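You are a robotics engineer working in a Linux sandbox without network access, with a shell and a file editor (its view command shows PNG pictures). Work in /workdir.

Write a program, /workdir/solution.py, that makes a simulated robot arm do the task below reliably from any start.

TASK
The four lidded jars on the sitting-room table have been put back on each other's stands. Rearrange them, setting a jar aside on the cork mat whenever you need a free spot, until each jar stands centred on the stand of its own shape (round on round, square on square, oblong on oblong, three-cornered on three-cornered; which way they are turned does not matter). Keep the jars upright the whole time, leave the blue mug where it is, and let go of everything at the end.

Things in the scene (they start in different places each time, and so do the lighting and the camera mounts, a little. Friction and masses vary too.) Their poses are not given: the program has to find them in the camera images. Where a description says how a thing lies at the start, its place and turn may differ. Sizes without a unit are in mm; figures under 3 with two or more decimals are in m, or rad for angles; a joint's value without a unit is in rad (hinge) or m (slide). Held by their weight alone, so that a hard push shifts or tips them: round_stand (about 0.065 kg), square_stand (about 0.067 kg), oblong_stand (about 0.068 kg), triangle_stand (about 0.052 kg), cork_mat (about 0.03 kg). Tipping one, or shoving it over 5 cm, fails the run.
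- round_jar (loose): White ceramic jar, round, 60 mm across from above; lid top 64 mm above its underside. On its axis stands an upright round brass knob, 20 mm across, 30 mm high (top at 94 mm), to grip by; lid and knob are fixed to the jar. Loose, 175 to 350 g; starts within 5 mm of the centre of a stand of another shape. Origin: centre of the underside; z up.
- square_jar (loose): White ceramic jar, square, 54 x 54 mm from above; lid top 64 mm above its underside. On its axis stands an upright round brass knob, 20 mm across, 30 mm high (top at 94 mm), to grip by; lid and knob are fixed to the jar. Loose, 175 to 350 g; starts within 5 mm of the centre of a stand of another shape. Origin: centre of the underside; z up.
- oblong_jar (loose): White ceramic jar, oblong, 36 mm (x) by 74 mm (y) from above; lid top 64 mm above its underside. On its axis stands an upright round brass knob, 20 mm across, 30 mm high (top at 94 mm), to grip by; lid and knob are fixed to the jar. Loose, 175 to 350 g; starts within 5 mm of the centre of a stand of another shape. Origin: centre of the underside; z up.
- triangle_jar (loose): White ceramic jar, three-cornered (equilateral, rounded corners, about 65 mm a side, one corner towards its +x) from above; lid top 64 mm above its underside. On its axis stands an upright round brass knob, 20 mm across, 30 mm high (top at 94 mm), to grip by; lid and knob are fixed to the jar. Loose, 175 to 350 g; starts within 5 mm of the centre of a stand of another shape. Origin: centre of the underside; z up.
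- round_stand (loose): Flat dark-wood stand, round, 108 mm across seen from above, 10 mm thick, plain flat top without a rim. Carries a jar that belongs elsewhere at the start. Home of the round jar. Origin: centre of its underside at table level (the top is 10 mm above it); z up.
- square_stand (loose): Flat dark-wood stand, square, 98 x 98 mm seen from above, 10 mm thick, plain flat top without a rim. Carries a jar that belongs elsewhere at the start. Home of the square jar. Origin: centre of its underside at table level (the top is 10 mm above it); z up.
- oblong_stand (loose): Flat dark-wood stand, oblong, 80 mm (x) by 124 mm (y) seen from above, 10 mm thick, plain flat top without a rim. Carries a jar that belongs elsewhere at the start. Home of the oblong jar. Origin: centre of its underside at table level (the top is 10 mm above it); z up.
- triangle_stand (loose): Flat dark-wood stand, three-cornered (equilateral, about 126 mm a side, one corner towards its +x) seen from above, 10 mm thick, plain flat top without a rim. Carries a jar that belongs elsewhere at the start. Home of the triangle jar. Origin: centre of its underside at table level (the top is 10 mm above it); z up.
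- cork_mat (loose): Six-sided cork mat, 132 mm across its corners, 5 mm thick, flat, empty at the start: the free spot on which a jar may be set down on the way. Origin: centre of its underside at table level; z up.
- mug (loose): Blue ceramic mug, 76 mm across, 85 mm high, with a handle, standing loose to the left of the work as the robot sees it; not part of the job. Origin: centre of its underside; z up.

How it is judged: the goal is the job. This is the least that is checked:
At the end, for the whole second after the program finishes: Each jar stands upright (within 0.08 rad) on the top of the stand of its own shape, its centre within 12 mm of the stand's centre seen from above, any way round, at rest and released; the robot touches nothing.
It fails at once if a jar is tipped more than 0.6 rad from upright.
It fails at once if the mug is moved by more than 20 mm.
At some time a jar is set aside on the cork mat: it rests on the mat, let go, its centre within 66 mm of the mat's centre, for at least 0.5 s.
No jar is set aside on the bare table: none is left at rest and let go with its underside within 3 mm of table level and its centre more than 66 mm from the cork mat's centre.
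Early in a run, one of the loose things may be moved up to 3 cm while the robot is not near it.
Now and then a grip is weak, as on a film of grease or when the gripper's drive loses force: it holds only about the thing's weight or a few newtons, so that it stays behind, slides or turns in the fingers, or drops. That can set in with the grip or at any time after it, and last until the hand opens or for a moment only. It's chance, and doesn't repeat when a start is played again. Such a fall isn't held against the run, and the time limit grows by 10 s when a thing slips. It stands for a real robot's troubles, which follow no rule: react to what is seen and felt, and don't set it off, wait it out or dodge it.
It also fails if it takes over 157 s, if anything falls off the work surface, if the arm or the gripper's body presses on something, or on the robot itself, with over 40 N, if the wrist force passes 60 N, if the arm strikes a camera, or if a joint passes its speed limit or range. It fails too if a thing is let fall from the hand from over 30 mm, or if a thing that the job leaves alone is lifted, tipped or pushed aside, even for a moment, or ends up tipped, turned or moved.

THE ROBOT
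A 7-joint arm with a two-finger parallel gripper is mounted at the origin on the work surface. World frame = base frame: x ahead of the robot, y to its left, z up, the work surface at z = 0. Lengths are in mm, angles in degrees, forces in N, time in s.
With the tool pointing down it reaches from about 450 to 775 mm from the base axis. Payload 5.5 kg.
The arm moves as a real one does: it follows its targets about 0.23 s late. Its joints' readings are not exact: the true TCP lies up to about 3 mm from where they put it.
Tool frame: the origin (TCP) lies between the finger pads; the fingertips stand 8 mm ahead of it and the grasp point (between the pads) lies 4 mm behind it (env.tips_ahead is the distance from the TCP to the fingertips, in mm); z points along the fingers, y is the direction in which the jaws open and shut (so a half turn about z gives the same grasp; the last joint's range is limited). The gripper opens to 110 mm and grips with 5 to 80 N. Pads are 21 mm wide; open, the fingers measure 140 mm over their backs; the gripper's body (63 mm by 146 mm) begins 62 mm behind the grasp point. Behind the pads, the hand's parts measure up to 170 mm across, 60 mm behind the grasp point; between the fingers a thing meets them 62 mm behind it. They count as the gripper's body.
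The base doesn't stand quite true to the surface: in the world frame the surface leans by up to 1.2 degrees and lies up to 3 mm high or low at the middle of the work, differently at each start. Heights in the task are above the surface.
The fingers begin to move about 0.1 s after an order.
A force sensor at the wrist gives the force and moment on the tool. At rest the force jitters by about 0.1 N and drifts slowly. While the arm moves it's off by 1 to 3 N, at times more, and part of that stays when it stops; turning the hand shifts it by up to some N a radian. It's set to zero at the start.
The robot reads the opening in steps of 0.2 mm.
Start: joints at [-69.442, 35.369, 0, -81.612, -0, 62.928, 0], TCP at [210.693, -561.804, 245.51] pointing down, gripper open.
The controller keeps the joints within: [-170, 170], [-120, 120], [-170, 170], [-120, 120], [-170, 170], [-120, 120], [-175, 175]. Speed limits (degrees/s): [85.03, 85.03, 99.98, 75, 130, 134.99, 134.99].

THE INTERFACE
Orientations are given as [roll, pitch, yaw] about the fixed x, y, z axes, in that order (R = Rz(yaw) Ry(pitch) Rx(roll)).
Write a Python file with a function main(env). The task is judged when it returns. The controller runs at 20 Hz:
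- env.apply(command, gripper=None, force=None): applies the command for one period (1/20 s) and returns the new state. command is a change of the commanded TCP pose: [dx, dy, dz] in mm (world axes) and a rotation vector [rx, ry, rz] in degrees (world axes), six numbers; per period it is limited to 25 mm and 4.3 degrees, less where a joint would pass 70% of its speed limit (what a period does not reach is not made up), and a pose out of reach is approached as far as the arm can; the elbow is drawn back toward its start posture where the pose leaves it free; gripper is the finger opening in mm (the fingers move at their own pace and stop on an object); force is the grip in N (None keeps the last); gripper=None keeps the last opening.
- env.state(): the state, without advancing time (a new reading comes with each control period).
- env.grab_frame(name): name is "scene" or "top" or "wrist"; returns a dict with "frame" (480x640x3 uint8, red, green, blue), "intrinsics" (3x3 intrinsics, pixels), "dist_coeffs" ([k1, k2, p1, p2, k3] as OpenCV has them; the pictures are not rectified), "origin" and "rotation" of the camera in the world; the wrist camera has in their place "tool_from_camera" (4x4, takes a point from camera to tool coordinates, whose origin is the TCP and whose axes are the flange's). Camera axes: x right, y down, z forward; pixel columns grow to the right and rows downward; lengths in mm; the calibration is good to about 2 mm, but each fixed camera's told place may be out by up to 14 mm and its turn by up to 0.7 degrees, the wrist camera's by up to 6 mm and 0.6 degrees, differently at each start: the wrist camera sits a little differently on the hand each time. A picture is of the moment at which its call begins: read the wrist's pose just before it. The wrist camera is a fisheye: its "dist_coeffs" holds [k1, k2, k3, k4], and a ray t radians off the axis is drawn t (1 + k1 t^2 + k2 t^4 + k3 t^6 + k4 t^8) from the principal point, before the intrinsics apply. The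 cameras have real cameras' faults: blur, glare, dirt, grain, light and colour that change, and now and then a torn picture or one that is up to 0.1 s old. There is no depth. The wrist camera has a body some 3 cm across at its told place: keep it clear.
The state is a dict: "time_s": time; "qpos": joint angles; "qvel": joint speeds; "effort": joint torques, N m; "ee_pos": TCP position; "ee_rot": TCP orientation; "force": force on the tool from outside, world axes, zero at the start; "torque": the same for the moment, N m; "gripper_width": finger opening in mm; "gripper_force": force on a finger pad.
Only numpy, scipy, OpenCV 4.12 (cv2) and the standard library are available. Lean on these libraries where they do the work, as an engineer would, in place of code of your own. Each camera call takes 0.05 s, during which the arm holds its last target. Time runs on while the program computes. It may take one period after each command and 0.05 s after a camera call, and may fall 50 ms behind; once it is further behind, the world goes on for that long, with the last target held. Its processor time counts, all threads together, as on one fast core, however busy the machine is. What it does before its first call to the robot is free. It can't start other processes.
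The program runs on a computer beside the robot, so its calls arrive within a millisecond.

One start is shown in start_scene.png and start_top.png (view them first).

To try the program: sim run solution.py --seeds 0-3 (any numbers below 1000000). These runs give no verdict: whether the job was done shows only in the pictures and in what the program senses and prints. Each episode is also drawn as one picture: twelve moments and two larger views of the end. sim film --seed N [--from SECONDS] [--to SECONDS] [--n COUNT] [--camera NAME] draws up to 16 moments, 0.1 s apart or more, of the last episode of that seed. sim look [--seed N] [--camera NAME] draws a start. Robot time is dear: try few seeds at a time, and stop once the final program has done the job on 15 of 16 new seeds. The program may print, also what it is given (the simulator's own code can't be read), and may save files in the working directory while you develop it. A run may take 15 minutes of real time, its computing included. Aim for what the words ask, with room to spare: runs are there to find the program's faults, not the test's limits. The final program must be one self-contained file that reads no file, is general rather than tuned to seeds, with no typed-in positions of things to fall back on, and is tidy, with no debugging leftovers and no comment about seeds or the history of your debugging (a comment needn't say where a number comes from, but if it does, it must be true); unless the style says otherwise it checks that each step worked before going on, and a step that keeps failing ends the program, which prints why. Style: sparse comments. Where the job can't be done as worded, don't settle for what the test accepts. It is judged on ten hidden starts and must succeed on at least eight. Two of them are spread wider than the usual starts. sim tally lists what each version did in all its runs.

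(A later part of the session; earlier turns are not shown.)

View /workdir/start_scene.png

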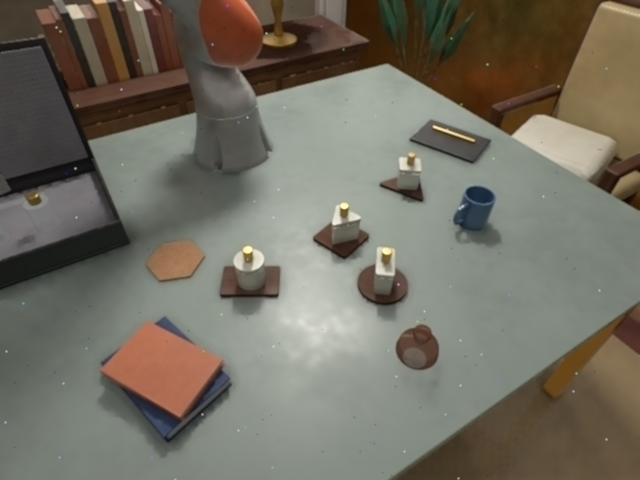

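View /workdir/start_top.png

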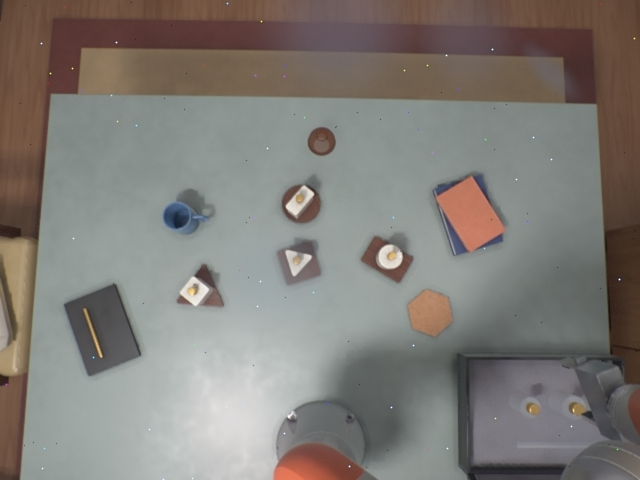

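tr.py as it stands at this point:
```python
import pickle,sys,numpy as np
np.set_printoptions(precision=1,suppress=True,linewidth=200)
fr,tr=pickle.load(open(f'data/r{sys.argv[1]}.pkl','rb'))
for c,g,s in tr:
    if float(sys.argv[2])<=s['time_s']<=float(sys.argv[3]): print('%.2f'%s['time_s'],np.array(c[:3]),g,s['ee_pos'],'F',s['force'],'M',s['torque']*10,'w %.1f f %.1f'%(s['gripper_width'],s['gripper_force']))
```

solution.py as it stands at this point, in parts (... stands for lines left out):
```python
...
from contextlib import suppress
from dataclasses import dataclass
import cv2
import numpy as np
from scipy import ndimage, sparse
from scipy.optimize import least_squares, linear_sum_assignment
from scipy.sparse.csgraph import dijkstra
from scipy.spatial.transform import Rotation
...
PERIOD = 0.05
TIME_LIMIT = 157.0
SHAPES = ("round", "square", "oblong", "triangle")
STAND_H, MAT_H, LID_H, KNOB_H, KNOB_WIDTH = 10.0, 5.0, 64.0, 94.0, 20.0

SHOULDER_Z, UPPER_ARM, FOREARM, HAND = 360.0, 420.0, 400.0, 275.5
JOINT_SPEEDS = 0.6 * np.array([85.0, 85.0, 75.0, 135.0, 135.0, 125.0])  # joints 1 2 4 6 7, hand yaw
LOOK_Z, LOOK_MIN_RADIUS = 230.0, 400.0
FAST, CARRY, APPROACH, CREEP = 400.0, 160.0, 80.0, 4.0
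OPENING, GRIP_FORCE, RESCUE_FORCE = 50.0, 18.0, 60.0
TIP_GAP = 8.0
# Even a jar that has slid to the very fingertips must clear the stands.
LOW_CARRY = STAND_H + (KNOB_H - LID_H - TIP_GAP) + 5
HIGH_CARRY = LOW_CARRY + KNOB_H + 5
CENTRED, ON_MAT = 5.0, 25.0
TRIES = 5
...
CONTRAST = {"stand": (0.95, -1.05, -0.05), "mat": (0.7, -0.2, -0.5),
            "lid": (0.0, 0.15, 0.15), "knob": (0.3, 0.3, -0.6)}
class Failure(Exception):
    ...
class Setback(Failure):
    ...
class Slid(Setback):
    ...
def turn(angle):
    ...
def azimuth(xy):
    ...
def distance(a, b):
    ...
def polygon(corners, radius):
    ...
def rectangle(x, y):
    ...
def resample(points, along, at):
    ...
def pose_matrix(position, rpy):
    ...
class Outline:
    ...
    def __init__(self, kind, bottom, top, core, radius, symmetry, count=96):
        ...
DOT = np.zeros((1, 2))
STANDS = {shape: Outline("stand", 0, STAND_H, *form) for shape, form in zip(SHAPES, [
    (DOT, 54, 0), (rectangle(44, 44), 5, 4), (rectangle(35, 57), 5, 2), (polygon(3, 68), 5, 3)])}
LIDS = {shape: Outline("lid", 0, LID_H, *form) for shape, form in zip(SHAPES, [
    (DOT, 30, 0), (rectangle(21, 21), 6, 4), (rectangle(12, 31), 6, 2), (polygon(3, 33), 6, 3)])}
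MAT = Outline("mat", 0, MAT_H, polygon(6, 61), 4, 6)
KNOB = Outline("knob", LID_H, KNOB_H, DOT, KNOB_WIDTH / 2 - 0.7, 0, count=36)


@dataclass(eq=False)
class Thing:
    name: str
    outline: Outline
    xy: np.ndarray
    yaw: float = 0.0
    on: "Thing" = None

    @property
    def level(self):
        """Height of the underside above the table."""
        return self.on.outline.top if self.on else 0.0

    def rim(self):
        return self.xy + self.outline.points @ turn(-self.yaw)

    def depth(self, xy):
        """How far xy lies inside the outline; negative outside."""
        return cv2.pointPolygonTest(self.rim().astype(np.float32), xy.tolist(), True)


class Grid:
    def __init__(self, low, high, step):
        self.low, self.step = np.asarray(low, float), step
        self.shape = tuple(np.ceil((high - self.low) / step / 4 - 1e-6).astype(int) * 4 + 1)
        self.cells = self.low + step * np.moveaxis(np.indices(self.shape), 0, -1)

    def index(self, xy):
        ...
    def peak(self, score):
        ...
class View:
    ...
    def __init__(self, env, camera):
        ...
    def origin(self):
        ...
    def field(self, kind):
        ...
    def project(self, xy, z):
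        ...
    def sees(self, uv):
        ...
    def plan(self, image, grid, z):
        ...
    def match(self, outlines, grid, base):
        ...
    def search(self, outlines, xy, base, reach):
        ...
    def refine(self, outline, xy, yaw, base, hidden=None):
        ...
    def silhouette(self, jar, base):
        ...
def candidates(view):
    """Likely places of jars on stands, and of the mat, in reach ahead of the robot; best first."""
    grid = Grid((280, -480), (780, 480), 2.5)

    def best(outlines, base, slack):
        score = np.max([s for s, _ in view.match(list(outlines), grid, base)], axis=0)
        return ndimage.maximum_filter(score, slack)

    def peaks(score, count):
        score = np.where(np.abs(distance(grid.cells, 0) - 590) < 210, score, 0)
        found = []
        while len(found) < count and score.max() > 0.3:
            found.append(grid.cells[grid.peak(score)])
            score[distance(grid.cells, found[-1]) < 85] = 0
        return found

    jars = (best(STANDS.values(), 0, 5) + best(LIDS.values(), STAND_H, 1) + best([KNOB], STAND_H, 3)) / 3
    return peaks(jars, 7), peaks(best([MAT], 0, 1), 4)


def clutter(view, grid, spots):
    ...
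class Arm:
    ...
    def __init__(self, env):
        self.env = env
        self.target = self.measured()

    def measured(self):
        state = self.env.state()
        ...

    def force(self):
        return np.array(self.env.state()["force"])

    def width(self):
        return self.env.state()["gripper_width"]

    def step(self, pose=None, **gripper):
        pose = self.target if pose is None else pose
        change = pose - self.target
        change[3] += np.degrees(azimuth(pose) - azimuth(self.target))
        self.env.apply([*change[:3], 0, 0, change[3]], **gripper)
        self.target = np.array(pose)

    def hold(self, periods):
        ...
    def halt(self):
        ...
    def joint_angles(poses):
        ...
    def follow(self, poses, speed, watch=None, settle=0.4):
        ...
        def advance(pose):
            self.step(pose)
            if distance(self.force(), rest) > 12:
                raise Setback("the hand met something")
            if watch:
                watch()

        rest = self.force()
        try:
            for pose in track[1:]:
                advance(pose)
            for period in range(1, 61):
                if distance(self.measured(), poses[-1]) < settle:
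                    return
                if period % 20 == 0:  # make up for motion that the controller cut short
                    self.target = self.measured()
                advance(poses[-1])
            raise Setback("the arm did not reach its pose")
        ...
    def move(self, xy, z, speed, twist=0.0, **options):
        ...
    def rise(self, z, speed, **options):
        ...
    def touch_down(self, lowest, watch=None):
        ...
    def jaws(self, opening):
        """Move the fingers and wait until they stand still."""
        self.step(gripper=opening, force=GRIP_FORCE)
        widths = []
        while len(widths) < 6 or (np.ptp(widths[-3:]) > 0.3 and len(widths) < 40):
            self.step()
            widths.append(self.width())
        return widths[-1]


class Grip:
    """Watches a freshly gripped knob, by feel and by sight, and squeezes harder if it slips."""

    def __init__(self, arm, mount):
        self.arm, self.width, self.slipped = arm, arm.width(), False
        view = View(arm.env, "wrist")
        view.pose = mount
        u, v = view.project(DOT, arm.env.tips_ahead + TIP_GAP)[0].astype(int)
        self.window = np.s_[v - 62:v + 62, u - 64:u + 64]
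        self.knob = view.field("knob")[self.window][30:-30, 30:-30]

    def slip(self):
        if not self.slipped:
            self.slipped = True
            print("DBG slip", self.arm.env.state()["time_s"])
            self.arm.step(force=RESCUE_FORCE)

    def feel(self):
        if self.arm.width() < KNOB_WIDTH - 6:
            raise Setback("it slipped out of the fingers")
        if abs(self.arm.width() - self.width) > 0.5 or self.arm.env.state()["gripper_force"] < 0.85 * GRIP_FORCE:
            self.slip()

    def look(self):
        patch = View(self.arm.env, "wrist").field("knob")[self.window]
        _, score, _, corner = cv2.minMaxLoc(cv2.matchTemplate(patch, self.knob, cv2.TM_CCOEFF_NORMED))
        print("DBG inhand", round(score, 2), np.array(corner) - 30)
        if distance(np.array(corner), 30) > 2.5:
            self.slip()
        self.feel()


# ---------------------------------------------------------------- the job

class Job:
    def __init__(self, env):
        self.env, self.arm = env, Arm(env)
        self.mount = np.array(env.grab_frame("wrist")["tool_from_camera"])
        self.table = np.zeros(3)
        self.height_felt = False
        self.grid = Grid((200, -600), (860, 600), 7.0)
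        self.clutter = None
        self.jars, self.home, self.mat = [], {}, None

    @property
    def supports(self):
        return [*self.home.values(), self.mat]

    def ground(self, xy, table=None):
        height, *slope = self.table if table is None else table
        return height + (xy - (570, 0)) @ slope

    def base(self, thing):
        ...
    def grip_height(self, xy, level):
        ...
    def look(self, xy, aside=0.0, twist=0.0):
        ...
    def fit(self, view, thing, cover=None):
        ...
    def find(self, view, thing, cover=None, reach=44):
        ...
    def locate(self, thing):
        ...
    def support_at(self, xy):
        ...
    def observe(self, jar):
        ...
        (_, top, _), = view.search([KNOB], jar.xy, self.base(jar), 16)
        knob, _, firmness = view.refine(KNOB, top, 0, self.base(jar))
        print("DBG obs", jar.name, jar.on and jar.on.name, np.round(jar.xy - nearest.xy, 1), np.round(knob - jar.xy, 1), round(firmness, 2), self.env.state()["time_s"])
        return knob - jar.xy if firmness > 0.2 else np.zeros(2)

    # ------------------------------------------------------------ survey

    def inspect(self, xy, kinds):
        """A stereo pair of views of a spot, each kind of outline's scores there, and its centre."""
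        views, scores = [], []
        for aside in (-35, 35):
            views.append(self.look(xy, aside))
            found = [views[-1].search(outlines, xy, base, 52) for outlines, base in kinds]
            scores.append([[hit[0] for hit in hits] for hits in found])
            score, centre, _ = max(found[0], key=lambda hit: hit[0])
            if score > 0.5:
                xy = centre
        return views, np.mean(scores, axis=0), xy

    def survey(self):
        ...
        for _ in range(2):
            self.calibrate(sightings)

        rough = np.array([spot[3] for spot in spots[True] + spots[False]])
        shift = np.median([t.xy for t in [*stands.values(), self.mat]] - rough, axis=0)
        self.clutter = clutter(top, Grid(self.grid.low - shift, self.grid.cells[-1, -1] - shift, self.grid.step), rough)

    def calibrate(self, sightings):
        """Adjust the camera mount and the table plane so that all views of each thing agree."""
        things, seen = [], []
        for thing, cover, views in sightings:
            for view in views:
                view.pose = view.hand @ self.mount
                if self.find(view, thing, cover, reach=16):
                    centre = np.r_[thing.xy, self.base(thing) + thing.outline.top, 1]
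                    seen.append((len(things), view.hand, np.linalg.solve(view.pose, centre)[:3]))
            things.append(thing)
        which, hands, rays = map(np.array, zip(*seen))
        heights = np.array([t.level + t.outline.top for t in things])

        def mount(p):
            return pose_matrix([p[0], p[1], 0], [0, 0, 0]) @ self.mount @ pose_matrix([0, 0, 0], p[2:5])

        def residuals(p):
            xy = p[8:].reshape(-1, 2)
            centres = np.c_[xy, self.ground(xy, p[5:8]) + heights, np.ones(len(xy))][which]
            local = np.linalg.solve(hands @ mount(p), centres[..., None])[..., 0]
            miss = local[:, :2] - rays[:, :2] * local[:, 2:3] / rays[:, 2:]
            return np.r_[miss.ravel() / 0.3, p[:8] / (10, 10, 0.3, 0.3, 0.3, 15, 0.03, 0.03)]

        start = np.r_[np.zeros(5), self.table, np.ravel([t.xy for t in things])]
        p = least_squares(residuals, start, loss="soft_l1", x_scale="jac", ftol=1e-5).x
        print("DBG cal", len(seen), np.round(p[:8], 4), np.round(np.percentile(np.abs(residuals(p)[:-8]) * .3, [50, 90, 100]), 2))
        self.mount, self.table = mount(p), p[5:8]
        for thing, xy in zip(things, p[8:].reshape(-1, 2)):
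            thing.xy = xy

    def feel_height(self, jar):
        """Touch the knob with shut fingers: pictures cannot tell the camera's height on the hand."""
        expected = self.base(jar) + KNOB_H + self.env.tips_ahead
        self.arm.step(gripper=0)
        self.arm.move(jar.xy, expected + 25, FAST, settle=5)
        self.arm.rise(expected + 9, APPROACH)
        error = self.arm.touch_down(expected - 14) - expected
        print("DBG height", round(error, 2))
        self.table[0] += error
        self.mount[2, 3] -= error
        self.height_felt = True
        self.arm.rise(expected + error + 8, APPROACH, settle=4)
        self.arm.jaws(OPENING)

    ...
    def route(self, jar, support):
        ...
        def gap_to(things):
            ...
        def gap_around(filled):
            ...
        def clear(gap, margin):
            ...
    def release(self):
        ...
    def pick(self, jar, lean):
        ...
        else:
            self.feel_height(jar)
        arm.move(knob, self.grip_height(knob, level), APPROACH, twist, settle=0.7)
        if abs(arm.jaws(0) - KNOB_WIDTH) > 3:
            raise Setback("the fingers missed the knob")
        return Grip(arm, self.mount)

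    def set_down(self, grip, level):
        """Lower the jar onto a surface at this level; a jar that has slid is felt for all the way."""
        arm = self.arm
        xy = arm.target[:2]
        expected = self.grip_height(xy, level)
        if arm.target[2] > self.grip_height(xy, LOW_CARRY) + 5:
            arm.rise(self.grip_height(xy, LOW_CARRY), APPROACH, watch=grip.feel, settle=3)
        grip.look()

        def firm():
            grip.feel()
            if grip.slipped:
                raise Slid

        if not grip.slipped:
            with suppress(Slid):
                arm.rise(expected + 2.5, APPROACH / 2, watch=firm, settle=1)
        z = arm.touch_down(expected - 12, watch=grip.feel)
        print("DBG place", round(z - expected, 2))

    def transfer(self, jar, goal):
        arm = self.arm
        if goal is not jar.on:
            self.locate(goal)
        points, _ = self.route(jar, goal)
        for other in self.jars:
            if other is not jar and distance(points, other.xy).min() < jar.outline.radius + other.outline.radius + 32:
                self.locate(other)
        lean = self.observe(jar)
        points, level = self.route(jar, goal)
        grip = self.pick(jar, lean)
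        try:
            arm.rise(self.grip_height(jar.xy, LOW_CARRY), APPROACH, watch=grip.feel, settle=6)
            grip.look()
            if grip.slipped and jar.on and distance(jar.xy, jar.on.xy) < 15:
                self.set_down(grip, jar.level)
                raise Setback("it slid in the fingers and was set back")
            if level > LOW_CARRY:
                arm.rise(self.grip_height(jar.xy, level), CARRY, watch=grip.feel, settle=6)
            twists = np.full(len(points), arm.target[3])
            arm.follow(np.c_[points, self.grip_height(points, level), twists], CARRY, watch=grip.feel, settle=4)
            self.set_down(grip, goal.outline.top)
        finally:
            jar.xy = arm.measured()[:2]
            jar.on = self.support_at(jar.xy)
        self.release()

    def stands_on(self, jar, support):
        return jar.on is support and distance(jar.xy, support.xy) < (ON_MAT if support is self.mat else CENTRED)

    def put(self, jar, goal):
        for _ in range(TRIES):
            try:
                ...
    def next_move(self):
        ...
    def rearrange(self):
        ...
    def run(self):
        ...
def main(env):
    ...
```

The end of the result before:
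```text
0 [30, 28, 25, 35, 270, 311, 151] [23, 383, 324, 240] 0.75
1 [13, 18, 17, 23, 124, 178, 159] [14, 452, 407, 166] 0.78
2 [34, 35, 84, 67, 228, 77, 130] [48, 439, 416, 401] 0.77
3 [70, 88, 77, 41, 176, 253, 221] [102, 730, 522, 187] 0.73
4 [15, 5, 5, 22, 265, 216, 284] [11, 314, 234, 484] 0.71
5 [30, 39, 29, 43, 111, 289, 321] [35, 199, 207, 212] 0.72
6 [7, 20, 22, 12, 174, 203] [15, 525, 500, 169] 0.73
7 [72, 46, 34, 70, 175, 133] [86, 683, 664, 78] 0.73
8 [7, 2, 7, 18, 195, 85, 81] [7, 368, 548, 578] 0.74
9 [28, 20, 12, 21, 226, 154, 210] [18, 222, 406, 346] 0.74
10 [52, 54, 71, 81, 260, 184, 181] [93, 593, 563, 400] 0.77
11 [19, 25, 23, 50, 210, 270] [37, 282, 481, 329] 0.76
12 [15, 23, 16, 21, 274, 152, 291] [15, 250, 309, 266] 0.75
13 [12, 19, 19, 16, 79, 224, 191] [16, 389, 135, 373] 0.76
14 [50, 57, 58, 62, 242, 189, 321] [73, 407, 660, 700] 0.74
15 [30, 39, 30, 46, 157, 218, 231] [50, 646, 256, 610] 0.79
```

```bash
cd /workdir; python3 tr.py 18891907 53.2 55.2 | cut -c1-130; echo;  python3 tr.py 18902448 83.7 86 | cut -c1-130; echo; python3 tr.py 18875611 71 77 | cut -c1-130 | awk 'NR%3==0'; sim film --seed 1 --from 53 --to 56 --n 8 --camera wrist; sim film --seed 3 --from 83.5 --to 90 --n 12 --camera wrist
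```

View /workdir/pics/film_10_2.png

```text
53.23 [0. 0. 0.] None [ 418.3 -226.9   91. ] F [0.5 0.6 0.2] M [ 0.1  0.  -0.1] w 50.0 f 0.0
53.28 [0. 0. 0.] None [ 418.3 -226.9   90.9] F [0.4 0.7 0.3] M [ 0.1  0.  -0.1] w 41.0 f 0.0
53.33 [0. 0. 0.] None [ 418.3 -226.9   90.9] F [0.4 0.6 0.2] M [ 0.1  0.  -0.1] w 24.0 f 0.0
53.38 [0. 0. 0.] None [ 418.3 -226.9   90.8] F [ 0.1  0.3 -1.1] M [-0.3  0.3 -0.1] w 19.5 f 17.9
53.43 [0. 0. 0.] None [ 418.3 -226.9   90.8] F [0.1 0.2 0.3] M [-0.4  0.2 -0.1] w 19.5 f 17.9
53.48 [0. 0. 0.] None [ 418.2 -226.9   90.8] F [0.1 0.3 0.6] M [-0.3  0.4 -0.1] w 19.5 f 17.9
53.68 [0.  0.  0.8] None [ 418.3 -226.9   90.8] F [0.4 0.6 0.2] M [-0.1  0.1 -0.1] w 19.7 f 9.3
53.73 [0. 0. 0.] None [ 418.2 -226.9   90.8] F [ 0.3  0.7 -0.5] M [-0.1  0.1 -0.1] w 19.7 f 9.3
53.78 [0.  0.  1.6] None [ 418.3 -226.9   91. ] F [ 0.3  0.7 -0.6] M [-0.   0.2 -0.1] w 19.7 f 9.3
53.83 [0.  0.  2.4] None [ 418.3 -226.9   91.2] F [ 0.5  0.6 -0.8] M [ 0.   0.1 -0.1] w 19.7 f 9.3
53.88 [0.  0.  3.2] None [ 418.2 -226.9   91.8] F [ 0.4  0.4 -1. ] M [ 0.1  0.1 -0.1] w 19.7 f 9.3
53.93 [0. 0. 4.] None [ 418.2 -226.8   92.9] F [ 0.5  0.4 -1.1] M [ 0.1 -0.  -0.1] w 19.7 f 9.3
53.98 [0. 0. 4.] None [ 418.3 -226.8   94.6] F [ 0.8  1.  -1.1] M [ 0.3 -0.1 -0. ] w 19.7 f 9.3
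54.03 [0.  0.  3.8] None [ 418.2 -226.9   96.8] F [ 0.3  0.5 -1. ] M [ 0.3 -0.1 -0.1] w 19.7 f 9.3
54.08 [0. 0. 3.] None [ 418.3 -226.9   99.6] F [ 0.3  0.6 -1.2] M [ 0.4 -0.2 -0.1] w 19.7 f 9.3
54.13 [0.  0.  2.2] None [ 418.3 -226.9  102.6] F [ 0.5 -0.1 -0.7] M [ 0.6 -0.2 -0.1] w 19.5 f 9.3
54.18 [0.  0.  1.4] None [ 418.3 -226.9  105.7] F [ 0.6  0.6 -0.4] M [ 0.6 -0.3 -0.1] w 19.5 f 9.3
54.23 [0.  0.  0.6] None [ 418.3 -226.9  108.6] F [0.  1.2 0.2] M [ 0.7 -0.3 -0.1] w 19.3 f 9.3
54.28 [ 0.  0. -0.] None [ 418.4 -226.9  111.1] F [0.4 1.  0.1] M [ 0.7 -0.3 -0.2] w 18.8 f 9.3
54.33 [0. 0. 0.] None [ 418.4 -227.   113.1] F [ 0.  -0.8  7.8] M [-2.3  0.9 -0.2] w 12.8 f 4.2
54.38 [ 0.1 -0.1 -4.7] None [ 418.4 -227.   114.6] F [0.7 0.3 0.9] M [ 0.1 -0.  -0.1] w 4.5 f 0.0
54.43 [0. 0. 0.] None [ 418.4 -227.   115.3] F [0.5 0.4 1.2] M [ 0.  -0.  -0.1] w 1.6 f 0.0
54.48 [0. 0. 0.] None [ 418.4 -227.   115.2] F [0.5 0.5 0.4] M [ 0.   0.  -0.1] w 0.4 f 0.0
54.53 [0. 0. 0.] None [ 418.4 -227.   114.7] F [ 0.4  0.4 -0. ] M [ 0.1  0.1 -0.1] w 0.4 f 0.0
54.58 [0. 0. 0.] None [ 418.3 -227.   114.3] F [0.2 0.2 0. ] M [ 0.1  0.  -0.1] w 0.4 f 0.0
54.63 [0. 0. 0.] 50.0 [ 418.3 -226.9  113.9] F [ 0.4  0.4 -0.2] M [ 0.2  0.  -0.1] w 0.4 f 0.0
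54.68 [0. 0. 0.] None [ 418.4 -226.9  113.7] F [ 0.4  0.5 -0.1] M [ 0.  -0.  -0.1] w 0.4 f 0.0
54.73 [0. 0. 0.] None [ 418.3 -227.   113.5] F [0.5 0.4 0. ] M [ 0.1  0.  -0.1] w 9.6 f 0.0
54.78 [0. 0. 0.] None [ 418.4 -226.9  113.4] F [0.5 0.3 0.1] M [ 0.  -0.  -0.1] w 26.4 f 0.0
54.83 [0. 0. 0.] None [ 418.4 -227.   113.3] F [0.5 0.3 0. ] M [ 0.  -0.  -0.1] w 41.4 f 0.0
54.88 [0. 0. 0.] None [ 418.4 -227.   113.3] F [0.5 0.5 0. ] M [ 0.1 -0.  -0.1] w 47.0 f 0.0
54.93 [0. 0. 0.] None [ 418.4 -227.   113.2] F [ 0.5  0.4 -0.1] M [ 0.  -0.  -0.1] w 49.1 f 0.0
54.98 [0. 0. 0.] None [ 418.4 -227.   113.2] F [ 0.4  0.5 -0. ] M [ 0.1  0.  -0.1] w 49.7 f 0.0
55.03 [0. 0. 0.] None [ 418.4 -226.9  113.1] F [0.5 0.4 0. ] M [ 0.1  0.1 -0.1] w 50.0 f 0.0
55.08 [0. 0. 0.] None [ 418.3 -227.   113.1] F [0.5 0.5 0.1] M [ 0.1 -0.  -0.1] w 50.0 f 0.0
55.13 [0.  0.  3.9] None [ 418.3 -227.   113.1] F [ 0.5  0.5 -0. ] M [ 0.  -0.  -0.1] w 50.0 f 0.0
55.18 [0.  0.  3.9] None [ 418.3 -227.   113.4] F [ 0.2  0.5 -0.8] M [ 0.  -0.  -0.1] w 50.0 f 0.0

83.81 [0.  0.  0.8] None [ 416.9 -242.3   81.9] F [-0.1 -0.1  1.3] M [ 0.2 -0.2 -0. ] w 19.5 f 18.0
83.86 [0.  0.  1.6] None [ 416.8 -242.3   81.9] F [ 0.2  0.2 -1.5] M [ 0.6 -0.9 -0. ] w 19.5 f 18.0
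83.91 [0.  0.  2.4] None [ 416.8 -242.2   82.1] F [ 0.1  0.3 -2.1] M [ 0.5 -0.6  0. ] w 19.5 f 18.0
83.96 [0.  0.  3.2] None [ 416.8 -242.2   82.7] F [-0.   0.6 -2.3] M [ 0.5 -0.4  0. ] w 19.5 f 18.0
84.01 [0. 0. 4.] None [ 416.8 -242.1   83.8] F [-0.2  0.3 -2.1] M [ 0.5 -0.3 -0.1] w 19.5 f 18.0
84.06 [0. 0. 4.] None [ 416.8 -242.1   85.5] F [ 0.2  0.4 -2.4] M [ 0.4 -0.2 -0. ] w 19.5 f 18.0
84.11 [0.  0.  3.8] None [ 416.7 -242.1   87.7] F [ 0.1  0.5 -2.3] M [ 0.3 -0.1 -0. ] w 19.5 f 18.0
84.16 [0. 0. 3.] None [ 416.8 -242.2   90.6] F [ 0.2  0.3 -2.2] M [ 0.1  0.1 -0. ] w 19.5 f 18.0
84.21 [0.  0.  2.2] None [ 416.8 -242.2   93.6] F [ 0.1  0.4 -2. ] M [-0.1  0.2 -0. ] w 19.5 f 18.0
84.26 [0.  0.  1.4] None [ 416.9 -242.2   96.7] F [-0.7  0.5 -1.9] M [-0.2  0.2  0. ] w 19.3 f 18.0
84.31 [0.  0.  0.6] None [ 416.9 -242.2   99.6] F [-0.2 -0.5 -1.4] M [-0.3  0.3  0. ] w 19.0 f 18.0
84.36 [ 0.  0. -0.] None [ 416.9 -242.2  102.1] F [-0.3 -0.4 -1.2] M [-0.4  0.2  0.1] w 18.8 f 18.0
84.41 [0. 0. 0.] None [ 416.9 -242.2  104.1] F [-0.3  0.2 -2.5] M [ 0.1 -0.2 -0. ] w 17.5 f 60.0
84.76 [0. 0. 0.] None [ 416.8 -242.2  108.5] F [-0.1 -0.2 -3. ] M [ 0.  -0.2  0.1] w 17.5 f 60.0
84.81 [0. 0. 0.] None [ 416.8 -242.2  108.6] F [-0.  0. -3.] M [ 0.1 -0.2  0. ] w 17.5 f 60.0
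84.86 [ 0.   0.  -0.2] None [ 416.8 -242.1  108.6] F [-0.  -0.  -3.1] M [-0.  -0.2  0. ] w 17.5 f 60.0
84.91 [ 0.   0.  -0.2] None [ 416.8 -242.1  108.7] F [-0.1  0.1 -3. ] M [ 0.1 -0.2  0. ] w 17.5 f 60.0
84.96 [ 0.   0.  -0.2] None [ 416.8 -242.2  108.6] F [-0.   0.1 -3. ] M [-0.  -0.2 -0. ] w 17.5 f 60.0
85.01 [ 0.   0.  -0.2] None [ 416.8 -242.2  108.6] F [-0.1  0.1 -3.1] M [ 0.  -0.2 -0. ] w 17.5 f 60.0
85.06 [ 0.   0.  -0.2] None [ 416.8 -242.2  108.5] F [-0.1  0.  -3. ] M [ 0.  -0.1  0. ] w 17.5 f 60.0
85.11 [ 0.   0.  -0.2] None [ 416.8 -242.2  108.3] F [ 0. -0. -3.] M [ 0.1 -0.1  0. ] w 17.5 f 60.0
85.16 [ 0.   0.  -0.2] None [ 416.8 -242.2  108.2] F [-0.1  0.  -3. ] M [ 0.  -0.2  0. ] w 17.5 f 60.0
85.21 [ 0.   0.  -0.2] None [ 416.8 -242.2  108. ] F [-0.2  0.  -3.2] M [ 0.1 -0.1  0. ] w 17.5 f 60.0
85.26 [ 0.   0.  -0.2] None [ 416.8 -242.2  107.8] F [-0.1  0.1 -2.9] M [ 0.1 -0.1  0. ] w 17.5 f 60.0
85.31 [ 0.   0.  -0.2] None [ 416.8 -242.2  107.6] F [-0.1  0.1 -3.2] M [ 0.  -0.2  0. ] w 17.5 f 60.0
85.36 [ 0.   0.  -0.2] None [ 416.8 -242.2  107.4] F [-0.1  0.2 -3. ] M [ 0.  -0.1  0. ] w 17.5 f 60.0
85.41 [ 0.   0.  -0.2] None [ 416.8 -242.2  107.2] F [-0.2  0.2 -3. ] M [ 0.  -0.1  0. ] w 17.5 f 60.0
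85.46 [ 0.   0.  -0.2] None [ 416.8 -242.2  107. ] F [-0.1  0.1 -3. ] M [ 0.1 -0.1 -0. ] w 17.5 f 60.0
85.51 [ 0.   0.  -0.2] None [ 416.8 -242.2  106.8] F [-0.2  0.1 -2.9] M [ 0.1 -0.1 -0. ] w 17.5 f 60.0
85.56 [ 0.   0.  -0.2] None [ 416.8 -242.2  106.6] F [-0.2  0.2 -3.2] M [ 0.1 -0.1  0. ] w 17.5 f 60.0
85.61 [ 0.   0.  -0.2] None [ 416.8 -242.2  106.4] F [-0.1  0.  -2.7] M [ 0.  -0.1 -0. ] w 17.5 f 60.0
85.66 [ 0.   0.  -0.2] None [ 416.8 -242.2  106.2] F [-0.2 -0.1 -3.1] M [ 0.  -0.1  0. ] w 17.5 f 60.0
85.71 [ 0.   0.  -0.2] None [ 416.8 -242.2  106. ] F [-0.1 -0.1 -3.3] M [ 0.1 -0.2 -0.1] w 17.5 f 60.0
85.76 [ 0.   0.  -0.2] None [ 416.8 -242.2  105.8] F [-0.2  0.1 -3.2] M [ 0.  -0.2 -0. ] w 17.5 f 60.0
85.81 [ 0.   0.  -0.2] None [ 416.8 -242.2  105.6] F [-0.1  0.2 -3.2] M [ 0.1 -0.2  0. ] w 17.5 f 60.0
85.86 [ 0.   0.  -0.2] None [ 416.8 -242.2  105.5] F [-0.1  0.2 -3. ] M [ 0.1 -0.1 -0. ] w 17.5 f 60.0
85.91 [ 0.   0.  -0.2] None [ 416.8 -242.2  105.2] F [-0.2  0.1 -3.2] M [ 0.1 -0.1 -0. ] w 17.5 f 60.0
85.96 [ 0.   0.  -0.2] None [ 416.8 -242.2  105. ] F [-0.   0.2 -3. ] M [ 0.1 -0.2 -0. ] w 17.5 f 60.0

71.12 [0. 0. 0.] None [435.3 369.1  92.9] F [-0.3  0.4  0.1] M [0.  0.1 0. ] w 41.0 f 0.0
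71.27 [0. 0. 0.] None [435.4 369.1  92.8] F [-0.   0.1  0.9] M [-0.2  0.   0. ] w 19.5 f 18.0
71.57 [0.  0.  1.6] None [435.4 369.1  92.9] F [-0.1  0.5 -0.8] M [ 0.4  0.3 -0. ] w 19.5 f 18.0
71.72 [0. 0. 4.] None [435.3 369.   94.7] F [-0.3  0.5 -2.7] M [ 0.1  0.  -0. ] w 19.5 f 18.0
71.87 [0. 0. 3.] None [435.3 369.  101.4] F [-0.3  0.6 -3.1] M [ 0.1  0.1 -0. ] w 19.5 f 18.0
72.02 [0.  0.  0.6] None [435.4 369.1 110.5] F [ 0.   0.9 -2.6] M [ 0.1  0.  -0. ] w 19.5 f 18.0
72.32 [ 0.8 -1.4 -0. ] None [435.3 369.1 118.7] F [-0.1  0.7 -2.1] M [ 0.2  0.1 -0. ] w 19.5 f 18.0
72.47 [ 3.  -5.7 -0. ] None [436.2 367.5 119.4] F [-0.3  1.7 -2.4] M [ 0.9  0.3 -0. ] w 19.5 f 18.0
72.62 [ 3.7 -7.1 -0.1] None [440.9 358.6 119.5] F [-2.   2.  -2.7] M [ 0.9  0.5 -0. ] w 19.5 f 18.0
72.77 [ 3.6 -7.1 -0.1] None [449.8 342.  119.4] F [-1.1  0.6 -4. ] M [ 0.5  0.2 -0. ] w 19.5 f 18.0
72.92 [ 3.6 -7.2 -0.1] None [460.1 322.  119.3] F [-1.4  0.2 -3.2] M [ 0.2  0.1 -0. ] w 19.5 f 18.0
73.07 [ 3.6 -7.2 -0.1] None [470.8 301.1 119.1] F [ 0.2  0.3 -3.4] M [ 0.2 -0.  -0. ] w 19.5 f 18.0
73.22 [ 3.6 -7.2 -0.1] None [481.5 279.7 118.9] F [-0.9  0.7 -2.3] M [ 0.1  0.1 -0. ] w 19.5 f 18.0
73.37 [ 3.6 -7.2 -0.1] None [492.2 258.3 118.7] F [ 0.8  0.1 -2.7] M [ 0.2 -0.   0. ] w 19.5 f 18.0
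73.52 [ 3.6 -7.2 -0.1] None [502.9 236.9 118.5] F [-0.4  0.9 -1.2] M [0.1 0.  0.1] w 19.5 f 18.0
73.67 [ 3.6 -7.2 -0.1] None [513.6 215.5 118.3] F [ 0.1  0.8 -2.8] M [ 0.1  0.  -0. ] w 19.5 f 18.0
73.82 [ 3.6 -7.2 -0.1] None [524.4 194.  118.1] F [-0.3 -0.4 -2.6] M [ 0.2  0.  -0. ] w 19.5 f 18.0
73.97 [ 3.6 -7.2 -0.1] None [535.1 172.6 117.9] F [ 0.1 -0.  -1.7] M [0.1 0.  0.1] w 19.5 f 18.0
74.12 [ 3.6 -7.2 -0.1] None [545.8 151.1 117.8] F [-0.3 -0.4 -2.7] M [0.1 0.  0.1] w 19.5 f 18.0
74.27 [ 3.6 -7.2 -0.1] None [556.6 129.6 117.6] F [ 0.3  2.  -2.2] M [ 0.1 -0.   0. ] w 19.5 f 18.0
74.42 [ 3.6 -7.2 -0.1] None [567.3 108.2 117.3] F [ 0.2  0.7 -3.1] M [0.2 0.  0. ] w 19.5 f 18.0
74.57 [ 3.6 -7.2 -0.1] None [578.   86.7 117.2] F [-0.7  0.6 -2.8] M [0.2 0.1 0. ] w 19.5 f 18.0
74.72 [ 3.6 -7.2 -0.1] None [588.8  65.3 117. ] F [-1.   0.6 -2.9] M [0.1 0.  0. ] w 19.5 f 18.0
74.87 [ 3.6 -7.2 -0.1] None [599.5  43.8 116.8] F [-0.1  1.5 -2.4] M [ 0.2  0.1 -0. ] w 19.5 f 18.0
75.02 [ 3.6 -7.2 -0.1] None [610.2  22.4 116.6] F [ 0.2  0.6 -2. ] M [0.1 0.  0. ] w 19.5 f 18.0
75.17 [ 3.3 -7.3 -0.1] None [621.    0.9 116.4] F [-0.2  0.7 -3.1] M [ 0.1 -0.  -0. ] w 19.5 f 18.0
75.32 [ 2.3 -7.6 -0.1] None [631.3 -20.8 116.2] F [ 0.1  0.7 -2.5] M [ 0.2 -0.2  0. ] w 19.5 f 18.0
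75.47 [ 0.6 -7.9 -0.1] None [640.1 -43.  116. ] F [ 0.7  1.5 -3.6] M [ 0.2 -0.4  0. ] w 19.5 f 18.0
75.62 [ 0.2 -8.  -0.1] None [645.3 -66.1 115.7] F [-0.8  0.9 -2.4] M [ 0.2 -0.3 -0. ] w 19.5 f 18.0
75.77 [ 0.4 -4.6 -0.1] None [647.6 -89.6 115.4] F [-1.5  0.3 -3.2] M [-0.1 -0.1  0. ] w 19.5 f 18.0
75.92 [-0. -0. -0.] None [ 648.9 -109.4  115.1] F [-0.2 -1.1 -2. ] M [-0.9 -0.1  0. ] w 19.5 f 18.0
76.07 [0. 0. 0.] None [ 649.6 -119.5  115. ] F [ 0.1  0.  -2.3] M [-0.5 -0.1  0.1] w 19.5 f 18.0
76.37 [0. 0. 0.] None [ 649.9 -123.9  115. ] F [ 0.1  0.5 -2.7] M [ 0.1 -0.   0.1] w 18.8 f 60.0
76.52 [ 0.   0.  -0.2] None [ 650.  -124.1  114.9] F [-0.   0.4 -2.5] M [ 0.1 -0.  -0. ] w 18.8 f 60.0
76.67 [ 0.   0.  -0.2] None [ 650.  -124.2  114.7] F [ 0.   0.4 -2.4] M [ 0.1 -0.   0. ] w 18.8 f 60.0
76.82 [ 0.   0.  -0.2] None [ 649.9 -124.3  114.2] F [-0.1  0.5 -2.6] M [0.1 0.  0. ] w 18.8 f 60.0
76.97 [ 0.   0.  -0.2] None [ 649.9 -124.3  113.6] F [ 0.   0.6 -2.5] M [0.1 0.  0.1] w 18.8 f 60.0
picture: /workdir/pics/part_1_1.png
picture: /workdir/pics/part_2_3.png
```

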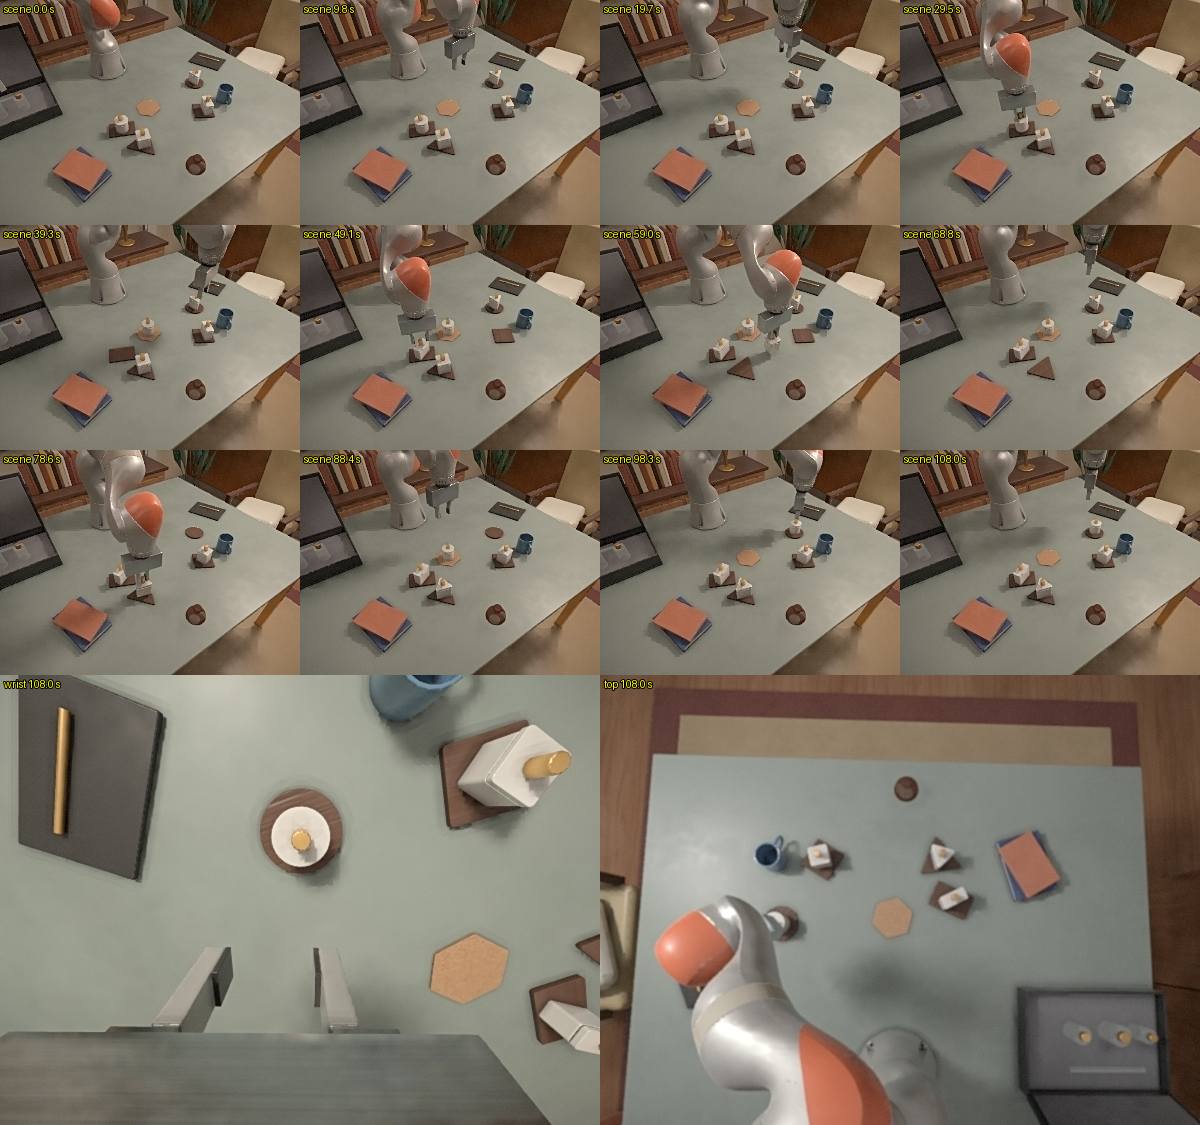

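```bash
cd /workdir; python3 - <<'E'
s=open('solution.py').read()
def rep(a,b):
    global s
    assert s.count(a)==1,(s.count(a),a)
    s=s.replace(a,b)
def between(a,b,new):
    global s
    i=s.index(a); j=s.index(b,i); s=s[:i]+new+s[j:]
between('class Grip:','# ---------------------------------------------------------------- the job','''class Grip:
    """Watches a freshly gripped knob, by feel and by sight."""

    def __init__(self, arm, mount):
        self.arm, self.width, self.slipped, self.periods = arm, arm.width(), False, 0
        shot = arm.env.grab_frame("wrist")
        foot = np.linalg.solve(mount, [0, 0, arm.env.tips_ahead + TIP_GAP, 1])[:3]
        lens = np.array(shot["intrinsics"]), np.array(shot["dist_coeffs"])
        u, v = cv2.fisheye.projectPoints(foot[None, None], np.zeros(3), np.zeros(3), *lens)[0].ravel().astype(int)
        self.window = np.s_[v - 62:v + 62, u - 64:u + 64]
        self.knob = np.median([self.patch(shot), self.patch(), self.patch()], axis=0)[30:-30, 30:-30]

    def patch(self, shot=None):
        image = (shot or self.arm.env.grab_frame("wrist"))["frame"][self.window]
        return cv2.GaussianBlur(image.astype(np.float32) @ np.float32(CONTRAST["knob"]), (0, 0), 1)

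    def seems_moved(self):
        corner = cv2.minMaxLoc(cv2.matchTemplate(self.patch(), self.knob, cv2.TM_CCOEFF_NORMED))[3]
        if distance(np.array(corner), 30) > 2.5: print("DBG inhand", np.array(corner) - 30, self.arm.env.state()["time_s"])
        return distance(np.array(corner), 30) > 3.5

    def held(self):
        return self.arm.width() > KNOB_WIDTH - 6

    def feel(self):
        if not self.held():
            raise Setback("it slipped out of the fingers")
        weak = self.arm.env.state()["gripper_force"] < 0.85 * GRIP_FORCE
        self.slipped = self.slipped or weak or abs(self.arm.width() - self.width) > 0.35

    def look(self):
        # Two pictures must agree, as one may be torn.
        self.slipped = self.slipped or (self.seems_moved() and self.seems_moved())

    def tend(self):
        """Feel each period, look now and then, and squeeze harder once the jar slides."""
        self.periods += 1
        self.feel()
        if self.periods % 6 == 0:
            self.look()
        if self.slipped:
            if self.arm.squeeze != RESCUE_FORCE: print("DBG slip", self.arm.env.state()["time_s"])
            self.arm.squeeze = RESCUE_FORCE


''')
rep('''        self.target = self.measured()

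    def measured''','''        self.target = self.measured()
        self.opening, self.squeeze = OPENING, GRIP_FORCE

    def measured''')
rep('def step(self, pose=None, **gripper):','def step(self, pose=None):')
rep('0, 0, change[3]], **gripper)','0, 0, change[3]], gripper=self.opening, force=self.squeeze)')
rep('''        self.step(gripper=opening, force=GRIP_FORCE)
        widths = []
        while len(widths) < 6 or''','''        self.opening, self.squeeze = opening, GRIP_FORCE
        widths = []
        while len(widths) < 7 or''')
rep('self.arm.step(gripper=0)','self.arm.opening = 0')
rep('self.arm.rise(expected + 9, APPROACH)','self.arm.rise(expected + 11, APPROACH)')
rep('CARRY, APPROACH, CREEP = 400.0, 160.0','CARRY, APPROACH, CREEP = 400.0, 180.0')
rep('''            self.set_down(grip, jar.level)
''' if False else '''        grip.look()

        def firm():''','''        grip.look()

        def firm():''')
between('    def set_down','    def stands_on','''    def carry(self, grip, points, level):
        arm = self.arm
        if level > LOW_CARRY:
            arm.rise(self.grip_height(points[0], level), CARRY, watch=grip.tend, settle=6)
        twists = np.full(len(points), arm.target[3])
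        arm.follow(np.c_[points, self.grip_height(points, level), twists], CARRY, watch=grip.tend, settle=4)
        if level > LOW_CARRY:
            arm.rise(self.grip_height(points[-1], LOW_CARRY), APPROACH, watch=grip.tend, settle=3)

    def set_down(self, grip, level):
        """Lower the jar onto a surface at this level; one that has slid is felt for all the way."""
        expected = self.grip_height(self.arm.target[:2], level)

        def still_firm():
            grip.feel()
            if grip.slipped:
                raise Slid

        grip.look()
        if not grip.slipped:
            with suppress(Slid):
                self.arm.rise(expected + 4, APPROACH / 2, watch=still_firm, settle=1)
        z = self.arm.touch_down(expected - 12, watch=grip.feel)
        print("DBG place", round(z - expected, 2))

    def transfer(self, jar, goal):
        arm = self.arm
        if goal is not jar.on:
            self.locate(goal)
        points, _ = self.route(jar, goal)
        for other in self.jars:
            gap = distance(points, other.xy).min() - jar.outline.radius - other.outline.radius
            if other is not jar and gap < 32:
                self.locate(other)
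        lean = self.observe(jar)
        points, level = self.route(jar, goal)
        grip = self.pick(jar, lean)
        try:
            arm.rise(self.grip_height(jar.xy, LOW_CARRY), APPROACH, watch=grip.tend, settle=6)
            grip.look()
            if grip.slipped and jar.on and distance(jar.xy, jar.on.xy) < 15:
                self.set_down(grip, jar.level)
                raise Setback("it slid in the fingers and was set back")
            try:
                self.carry(grip, points, level)
            except Setback as setback:
                if not grip.held():
                    raise
                print(f"{jar.name}: {setback}, so it is carried high")
                self.carry(grip, np.linspace(arm.target[:2], goal.xy, 30), HIGH_CARRY)
            self.set_down(grip, goal.outline.top)
        finally:
            jar.xy = arm.measured()[:2]
            jar.on = self.support_at(jar.xy)
        self.release()

''')
between('    def inspect(','    def calibrate','''    def inspect(self, rough, kinds):
        """Look at a place from two sides; a Spot if outlines of the given kinds are there."""
        spot, scores = Spot(rough, rough, []), []
        for aside in (-42, 42):
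            spot.views.append(self.look(spot.xy, aside))
            found = [spot.views[-1].search(outlines, spot.xy, base, 56) for outlines, base in kinds]
            scores.append([[hit[0] for hit in hits] for hits in found])
            score, centre, _ = max(found[0], key=lambda hit: hit[0])
            if score > 0.5:
                spot.xy = centre
        spot.scores = np.mean(scores, axis=0)
        return spot if spot.scores.max(1).mean() > 0.62 else None

    def find_spots(self, top, scene):
        """The four spots with a jar and the one with the mat; the scene camera is the reserve."""
        kinds = {"jar": [(list(STANDS.values()), 0), (list(LIDS.values()), STAND_H)], "mat": [([MAT], 0)]}
        wanted, spots, order = {"jar": 4, "mat": 1}, {"jar": [], "mat": []}, []

        def visit(rough, what):
            if len(spots[what]) < wanted[what] and all(distance(rough, s.xy) > 65 for s in order):
                spot = self.inspect(rough, kinds[what])
                if spot and all(distance(spot.xy, s.xy) > 65 for s in order):
                    spots[what].append(spot)
                    order.append(spot)

        places = candidates(top)
        likeliest = [(xy, what) for what in wanted for xy in places[what][:wanted[what]]]
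        for xy, what in sorted(likeliest, key=lambda place: azimuth(place[0])):
            visit(xy, what)
        for what, count in wanted.items():
            if len(spots[what]) < count:
                reserve = candidates(scene)[what]
                for xy in reserve[:count] + places[what][count:] + reserve[count:]:
                    visit(xy, what)
            if len(spots[what]) < count:
                raise Failure(f"found {len(spots[what])} of the {count} {what} spots")
        # Views with the hand twisted show where the camera sits on it.
        order[-1].views += [self.look(order[-1].xy, twist=twist) for twist in (-60, 60)]
        return spots["jar"], spots["mat"][0]

    def survey(self):
        top = View(self.env, "top")
        jar_spots, mat_spot = self.find_spots(top, View(self.env, "scene"))
        scores = np.array([spot.scores for spot in jar_spots])
        print("DBG scores", np.round(np.sort(scores, 2)[..., :1:-1].reshape(4, 4).astype(float), 2).tolist(), mat_spot.scores)
        stand_shapes, jar_shapes = ([SHAPES[i] for i in linear_sum_assignment(-scores[:, k])[1]] for k in (0, 1))
        stands = {shape: Thing(f"{shape} stand", STANDS[shape], spot.xy)
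                  for spot, shape in zip(jar_spots, stand_shapes)}
        self.mat = Thing("cork mat", MAT, mat_spot.xy)
        sightings = [(self.mat, None, mat_spot.views)]
        for spot, stand, shape in zip(jar_spots, stands.values(), jar_shapes):
            jar = Thing(f"{shape} jar", LIDS[shape], spot.xy, on=stand)
            self.jars.append(jar)
            self.home[jar] = stands[shape]
            sightings += [(jar, None, spot.views), (stand, jar, spot.views)]
            print(f"the {jar.name} is on the {stand.name}")
        for _ in range(2):
            self.calibrate(sightings)

        rough = np.array([spot.rough for spot in [*jar_spots, mat_spot]])
        exact = np.array([thing.xy for thing in [*stands.values(), self.mat]])
        shift = np.median(rough - exact, axis=0)
        as_seen = Grid(self.grid.low + shift, self.grid.cells[-1, -1] + shift, self.grid.step)
        self.clutter = clutter(top, as_seen, [*rough, *(exact + shift)])

''')
rep('return peaks(jars, 7), peaks(best([MAT], 0, 1), 4)','return {"jar": peaks(jars, 7), "mat": peaks(best([MAT], 0, 1), 3)}')
rep('''class Grid:''','''@dataclass
class Spot:
    """A place as a fixed camera gave it, and as the wrist camera found it."""
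    rough: np.ndarray
    xy: np.ndarray
    views: list
    scores: np.ndarray = None


class Grid:''')
rep('self.find(view, thing, cover, reach=16)','self.find(view, thing, cover)')
rep('''        which, hands, rays''','''        if len(seen) < 12:
            raise Failure("the wrist camera's pictures are too poor to measure from")
        which, hands, rays''')
open('solution.py','w').write(s)
E
cat > inject.py <<'E'

_carry=Job.carry; _n=[0]
def _bad(self,grip,points,level):
    _n[0]+=1; arm=self.arm
    if _n[0] in (1,3,5,7):
        if _n[0]==1:
            free=[p for p in points if min(distance(p,s.xy) for s in self.supports)>max(distance(points[:,None],np.array([s.xy for s in self.supports])[None]).min(1))-1][0]
            k=int(np.argmin(distance(points,free)))
        else:
            goal=min(self.supports,key=lambda s:distance(s.xy,points[-1]))
            points=resample(points,np.arange(len(points)),np.linspace(0,len(points)-1,300))
            k=max(i for i,p in enumerate(points) if goal.depth(p)<{3:-12,5:-5,7:-16}[_n[0]])
        _carry(self,grip,points[:k+1],level)
        arm.rise(self.grip_height(points[k],14),APPROACH)
        print('INJECT drop at',points[k],self.env.state()['time_s'])
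        arm.jaws(OPENING); raise Setback('injected')
    _carry(self,grip,points,level)
Job.carry=_bad
E
cat solution.py inject.py wrap.py > dev.py; time sim run dev.py --seeds 5-6
```

```text
seed 5: stopped at 103.15 s: the program stopped with an error, or used up its computing time (103.15 s, 0.75 s of it while the program computed)
  peaks (forces smoothed over 0.04 s; joint_speed as a share of its limit): {'wrist_N': 12.91, 'joint_speed': 0.59}
  printed:
    Traceback (most recent call last):
      File "/workdir/dev.py", line 860, in main
        try: _main(r)
             ~~~~~^^^
      File "/workdir/dev.py", line 826, in main
        Job(env).run()
        ~~~~~~~~~~~~^^
      File "/workdir/dev.py", line 817, in run
        self.rearrange()
        ~~~~~~~~~~~~~~^^
      File "/workdir/dev.py", line 812, in rearrange
        self.put(*move)
        ~~~~~~~~^^^^^^^
      File "/workdir/dev.py", line 791, in put
        self.transfer(jar, goal)
        ~~~~~~~~~~~~~^^^^^^^^^^^
      File "/workdir/dev.py", line 773, in transfer
        self.carry(grip, points, level)
        ~~~~~~~~~~^^^^^^^^^^^^^^^^^^^^^
      File "/workdir/dev.py", line 841, in _bad
        k=max(i for i,p in enumerate(points) if goal.depth(p)<{3:-12,5:-5,7:-16}[_n[0]])
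    ValueError: max() iterable argument is empty
    DBG scores [[0.92, 0.66, 0.98, 0.41], [0.86, 0.5, 0.97, 0.72], [0.78, 0.44, 0.97, 0.76], [0.85, 0.56, 0.97, 0.37]] [[0.98738694]]
    the triangle jar is on the round stand
    the square jar is on the oblong stand
    the round jar is on the triangle stand
    the oblong jar is on the square stand
    DBG cal 22 [ 3.4505e+00  1.2472e+00 -1.8000e-02  2.4410e-01 -1.0131e+00 -6.9078e+00
      4.1000e-03  1.8500e-02] [0.11 0.21 0.31]
    DBG cal 22 [ 2.1900e-02  3.5710e-01  4.3000e-03  6.8600e-02 -1.3700e-02 -6.9212e+00
      4.1000e-03  1.8400e-02] [0.1  0.21 0.29]
    DBG surveyed 19.05
    DBG route 189 99 218 217
    DBG obs triangle jar round stand [ 0.2 -4.4] [-0.8 -0.6] 1.0 23.1
    DBG route 189 99 217 217
    DBG height 5.0
    INJECT drop at [ 536. -159.] 31.95
    triangle jar: injected, so it is carried high
    DBG slip 32.45
    triangle jar to cork mat: felt nothing underneath
    DBG route 283 102 0 0
    DBG miss triangle jar
    DBG shift triangle jar [74.02773625 70.68919683]
    DBG obs triangle jar None [75.1 72. ] [-1.9 -2.5] 0.84 51.5
    DBG route 223 99 105 104
    INJECT drop at [ 507.27424749 -187.72575251] 56.55
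    triangle jar: injected, so it is carried high
    DBG slip 57.05
    triangle jar to cork mat: felt nothing underneath
    DBG route 283 102 0 0
    DBG miss triangle jar
    DBG shift triangle jar [51.25339169 56.1399854 ]
    DBG obs triangle jar None [52.  56.8] [-0.2  0.1] 0.83 75.8
    DBG route 231 99 77 77
    DBG slip 78.65
    INJECT drop at [ 501.89393781 -192.8294583 ] 80.55
    triangle jar: injected, so it is carried high
    DBG slip 81.05
    triangle jar to cork mat: felt nothing underneath
    DBG route 283 102 0 0
    DBG miss triangle jar
    DBG shift triangle jar [41.27471919 56.62334633]
    DBG obs triangle jar None [41.9 57.2] [0.2 0.4] 0.94 99.75
    DBG route 230 99 71 71
    DBG slip 102.6
    log 19230931 t 103.15
seed 6: stopped at 67.01 s: the program stopped with an error, or used up its computing time (67.01 s, 0.71 s of it while the program computed)
  peaks (forces smoothed over 0.04 s; joint_speed as a share of its limit): {'wrist_N': 40.97, 'joint_speed': 0.58}
  printed:
    Traceback (most recent call last):
      File "/workdir/dev.py", line 860, in main
        try: _main(r)
             ~~~~~^^^
      File "/workdir/dev.py", line 826, in main
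        Job(env).run()
        ~~~~~~~~~~~~^^
      File "/workdir/dev.py", line 817, in run
        self.rearrange()
        ~~~~~~~~~~~~~~^^
      File "/workdir/dev.py", line 812, in rearrange
        self.put(*move)
        ~~~~~~~~^^^^^^^
      File "/workdir/dev.py", line 791, in put
        self.transfer(jar, goal)
        ~~~~~~~~~~~~~^^^^^^^^^^^
      File "/workdir/dev.py", line 773, in transfer
        self.carry(grip, points, level)
        ~~~~~~~~~~^^^^^^^^^^^^^^^^^^^^^
      File "/workdir/dev.py", line 841, in _bad
        k=max(i for i,p in enumerate(points) if goal.depth(p)<{3:-12,5:-5,7:-16}[_n[0]])
    ValueError: max() iterable argument is empty
    DBG scores [[0.77, 0.46, 0.83, 0.64], [0.79, 0.56, 0.93, 0.35], [0.86, 0.53, 0.93, 0.68], [0.88, 0.53, 0.95, 0.41]] [[0.971532]]
    the square jar is on the triangle stand
    the oblong jar is on the round stand
    the round jar is on the oblong stand
    the triangle jar is on the square stand
    DBG cal 22 [-1.0693  0.7028  0.0313  0.161  -0.5936  2.6616 -0.0117  0.0032] [0.07 0.17 0.22]
    DBG cal 22 [ 3.6300e-02  2.6090e-01  1.9000e-03  5.0500e-02 -6.4000e-03  2.7135e+00
     -1.1500e-02  3.0000e-03] [0.07 0.15 0.21]
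    DBG surveyed 18.7083
    DBG route 74 182 177 175
    DBG obs triangle jar square stand [ 0.8 -0.4] [-0.  -0.7] 1.0 21.9583
    DBG route 74 182 177 175
    DBG height -1.24
    INJECT drop at [438. 163.] 32.2583
    triangle jar: injected, so it is carried high
    DBG slip 32.7583
    triangle jar to cork mat: felt nothing underneath
    DBG route 103 252 0 0
    DBG miss triangle jar
    DBG shift triangle jar [-29.47699041  72.49405228]
    DBG obs triangle jar None [-29.4  72.3] [-0.5 -5. ] 0.78 51.6583
    DBG route 77 209 78 78
    triangle jar: the hand met something, so it is carried high
    triangle jar to cork mat: the hand met something
    DBG route 103 252 1 1
    DBG shift triangle jar [ 4.05759756 13.87984527]
    DBG obs triangle jar cork mat [ 4.7 14.1] [ 0.1 -0.2] 1.0 63.6583
    DBG route 91 240 15 15
    log 19210075 t 67.0083
seed 5 drawn, picture: /workdir/pics/film_12_5.png
seed 6 drawn, picture: /workdir/pics/film_12_6.png
2 run

real	2m7.575s
user	0m0.055s
sys	0m0.008s
```

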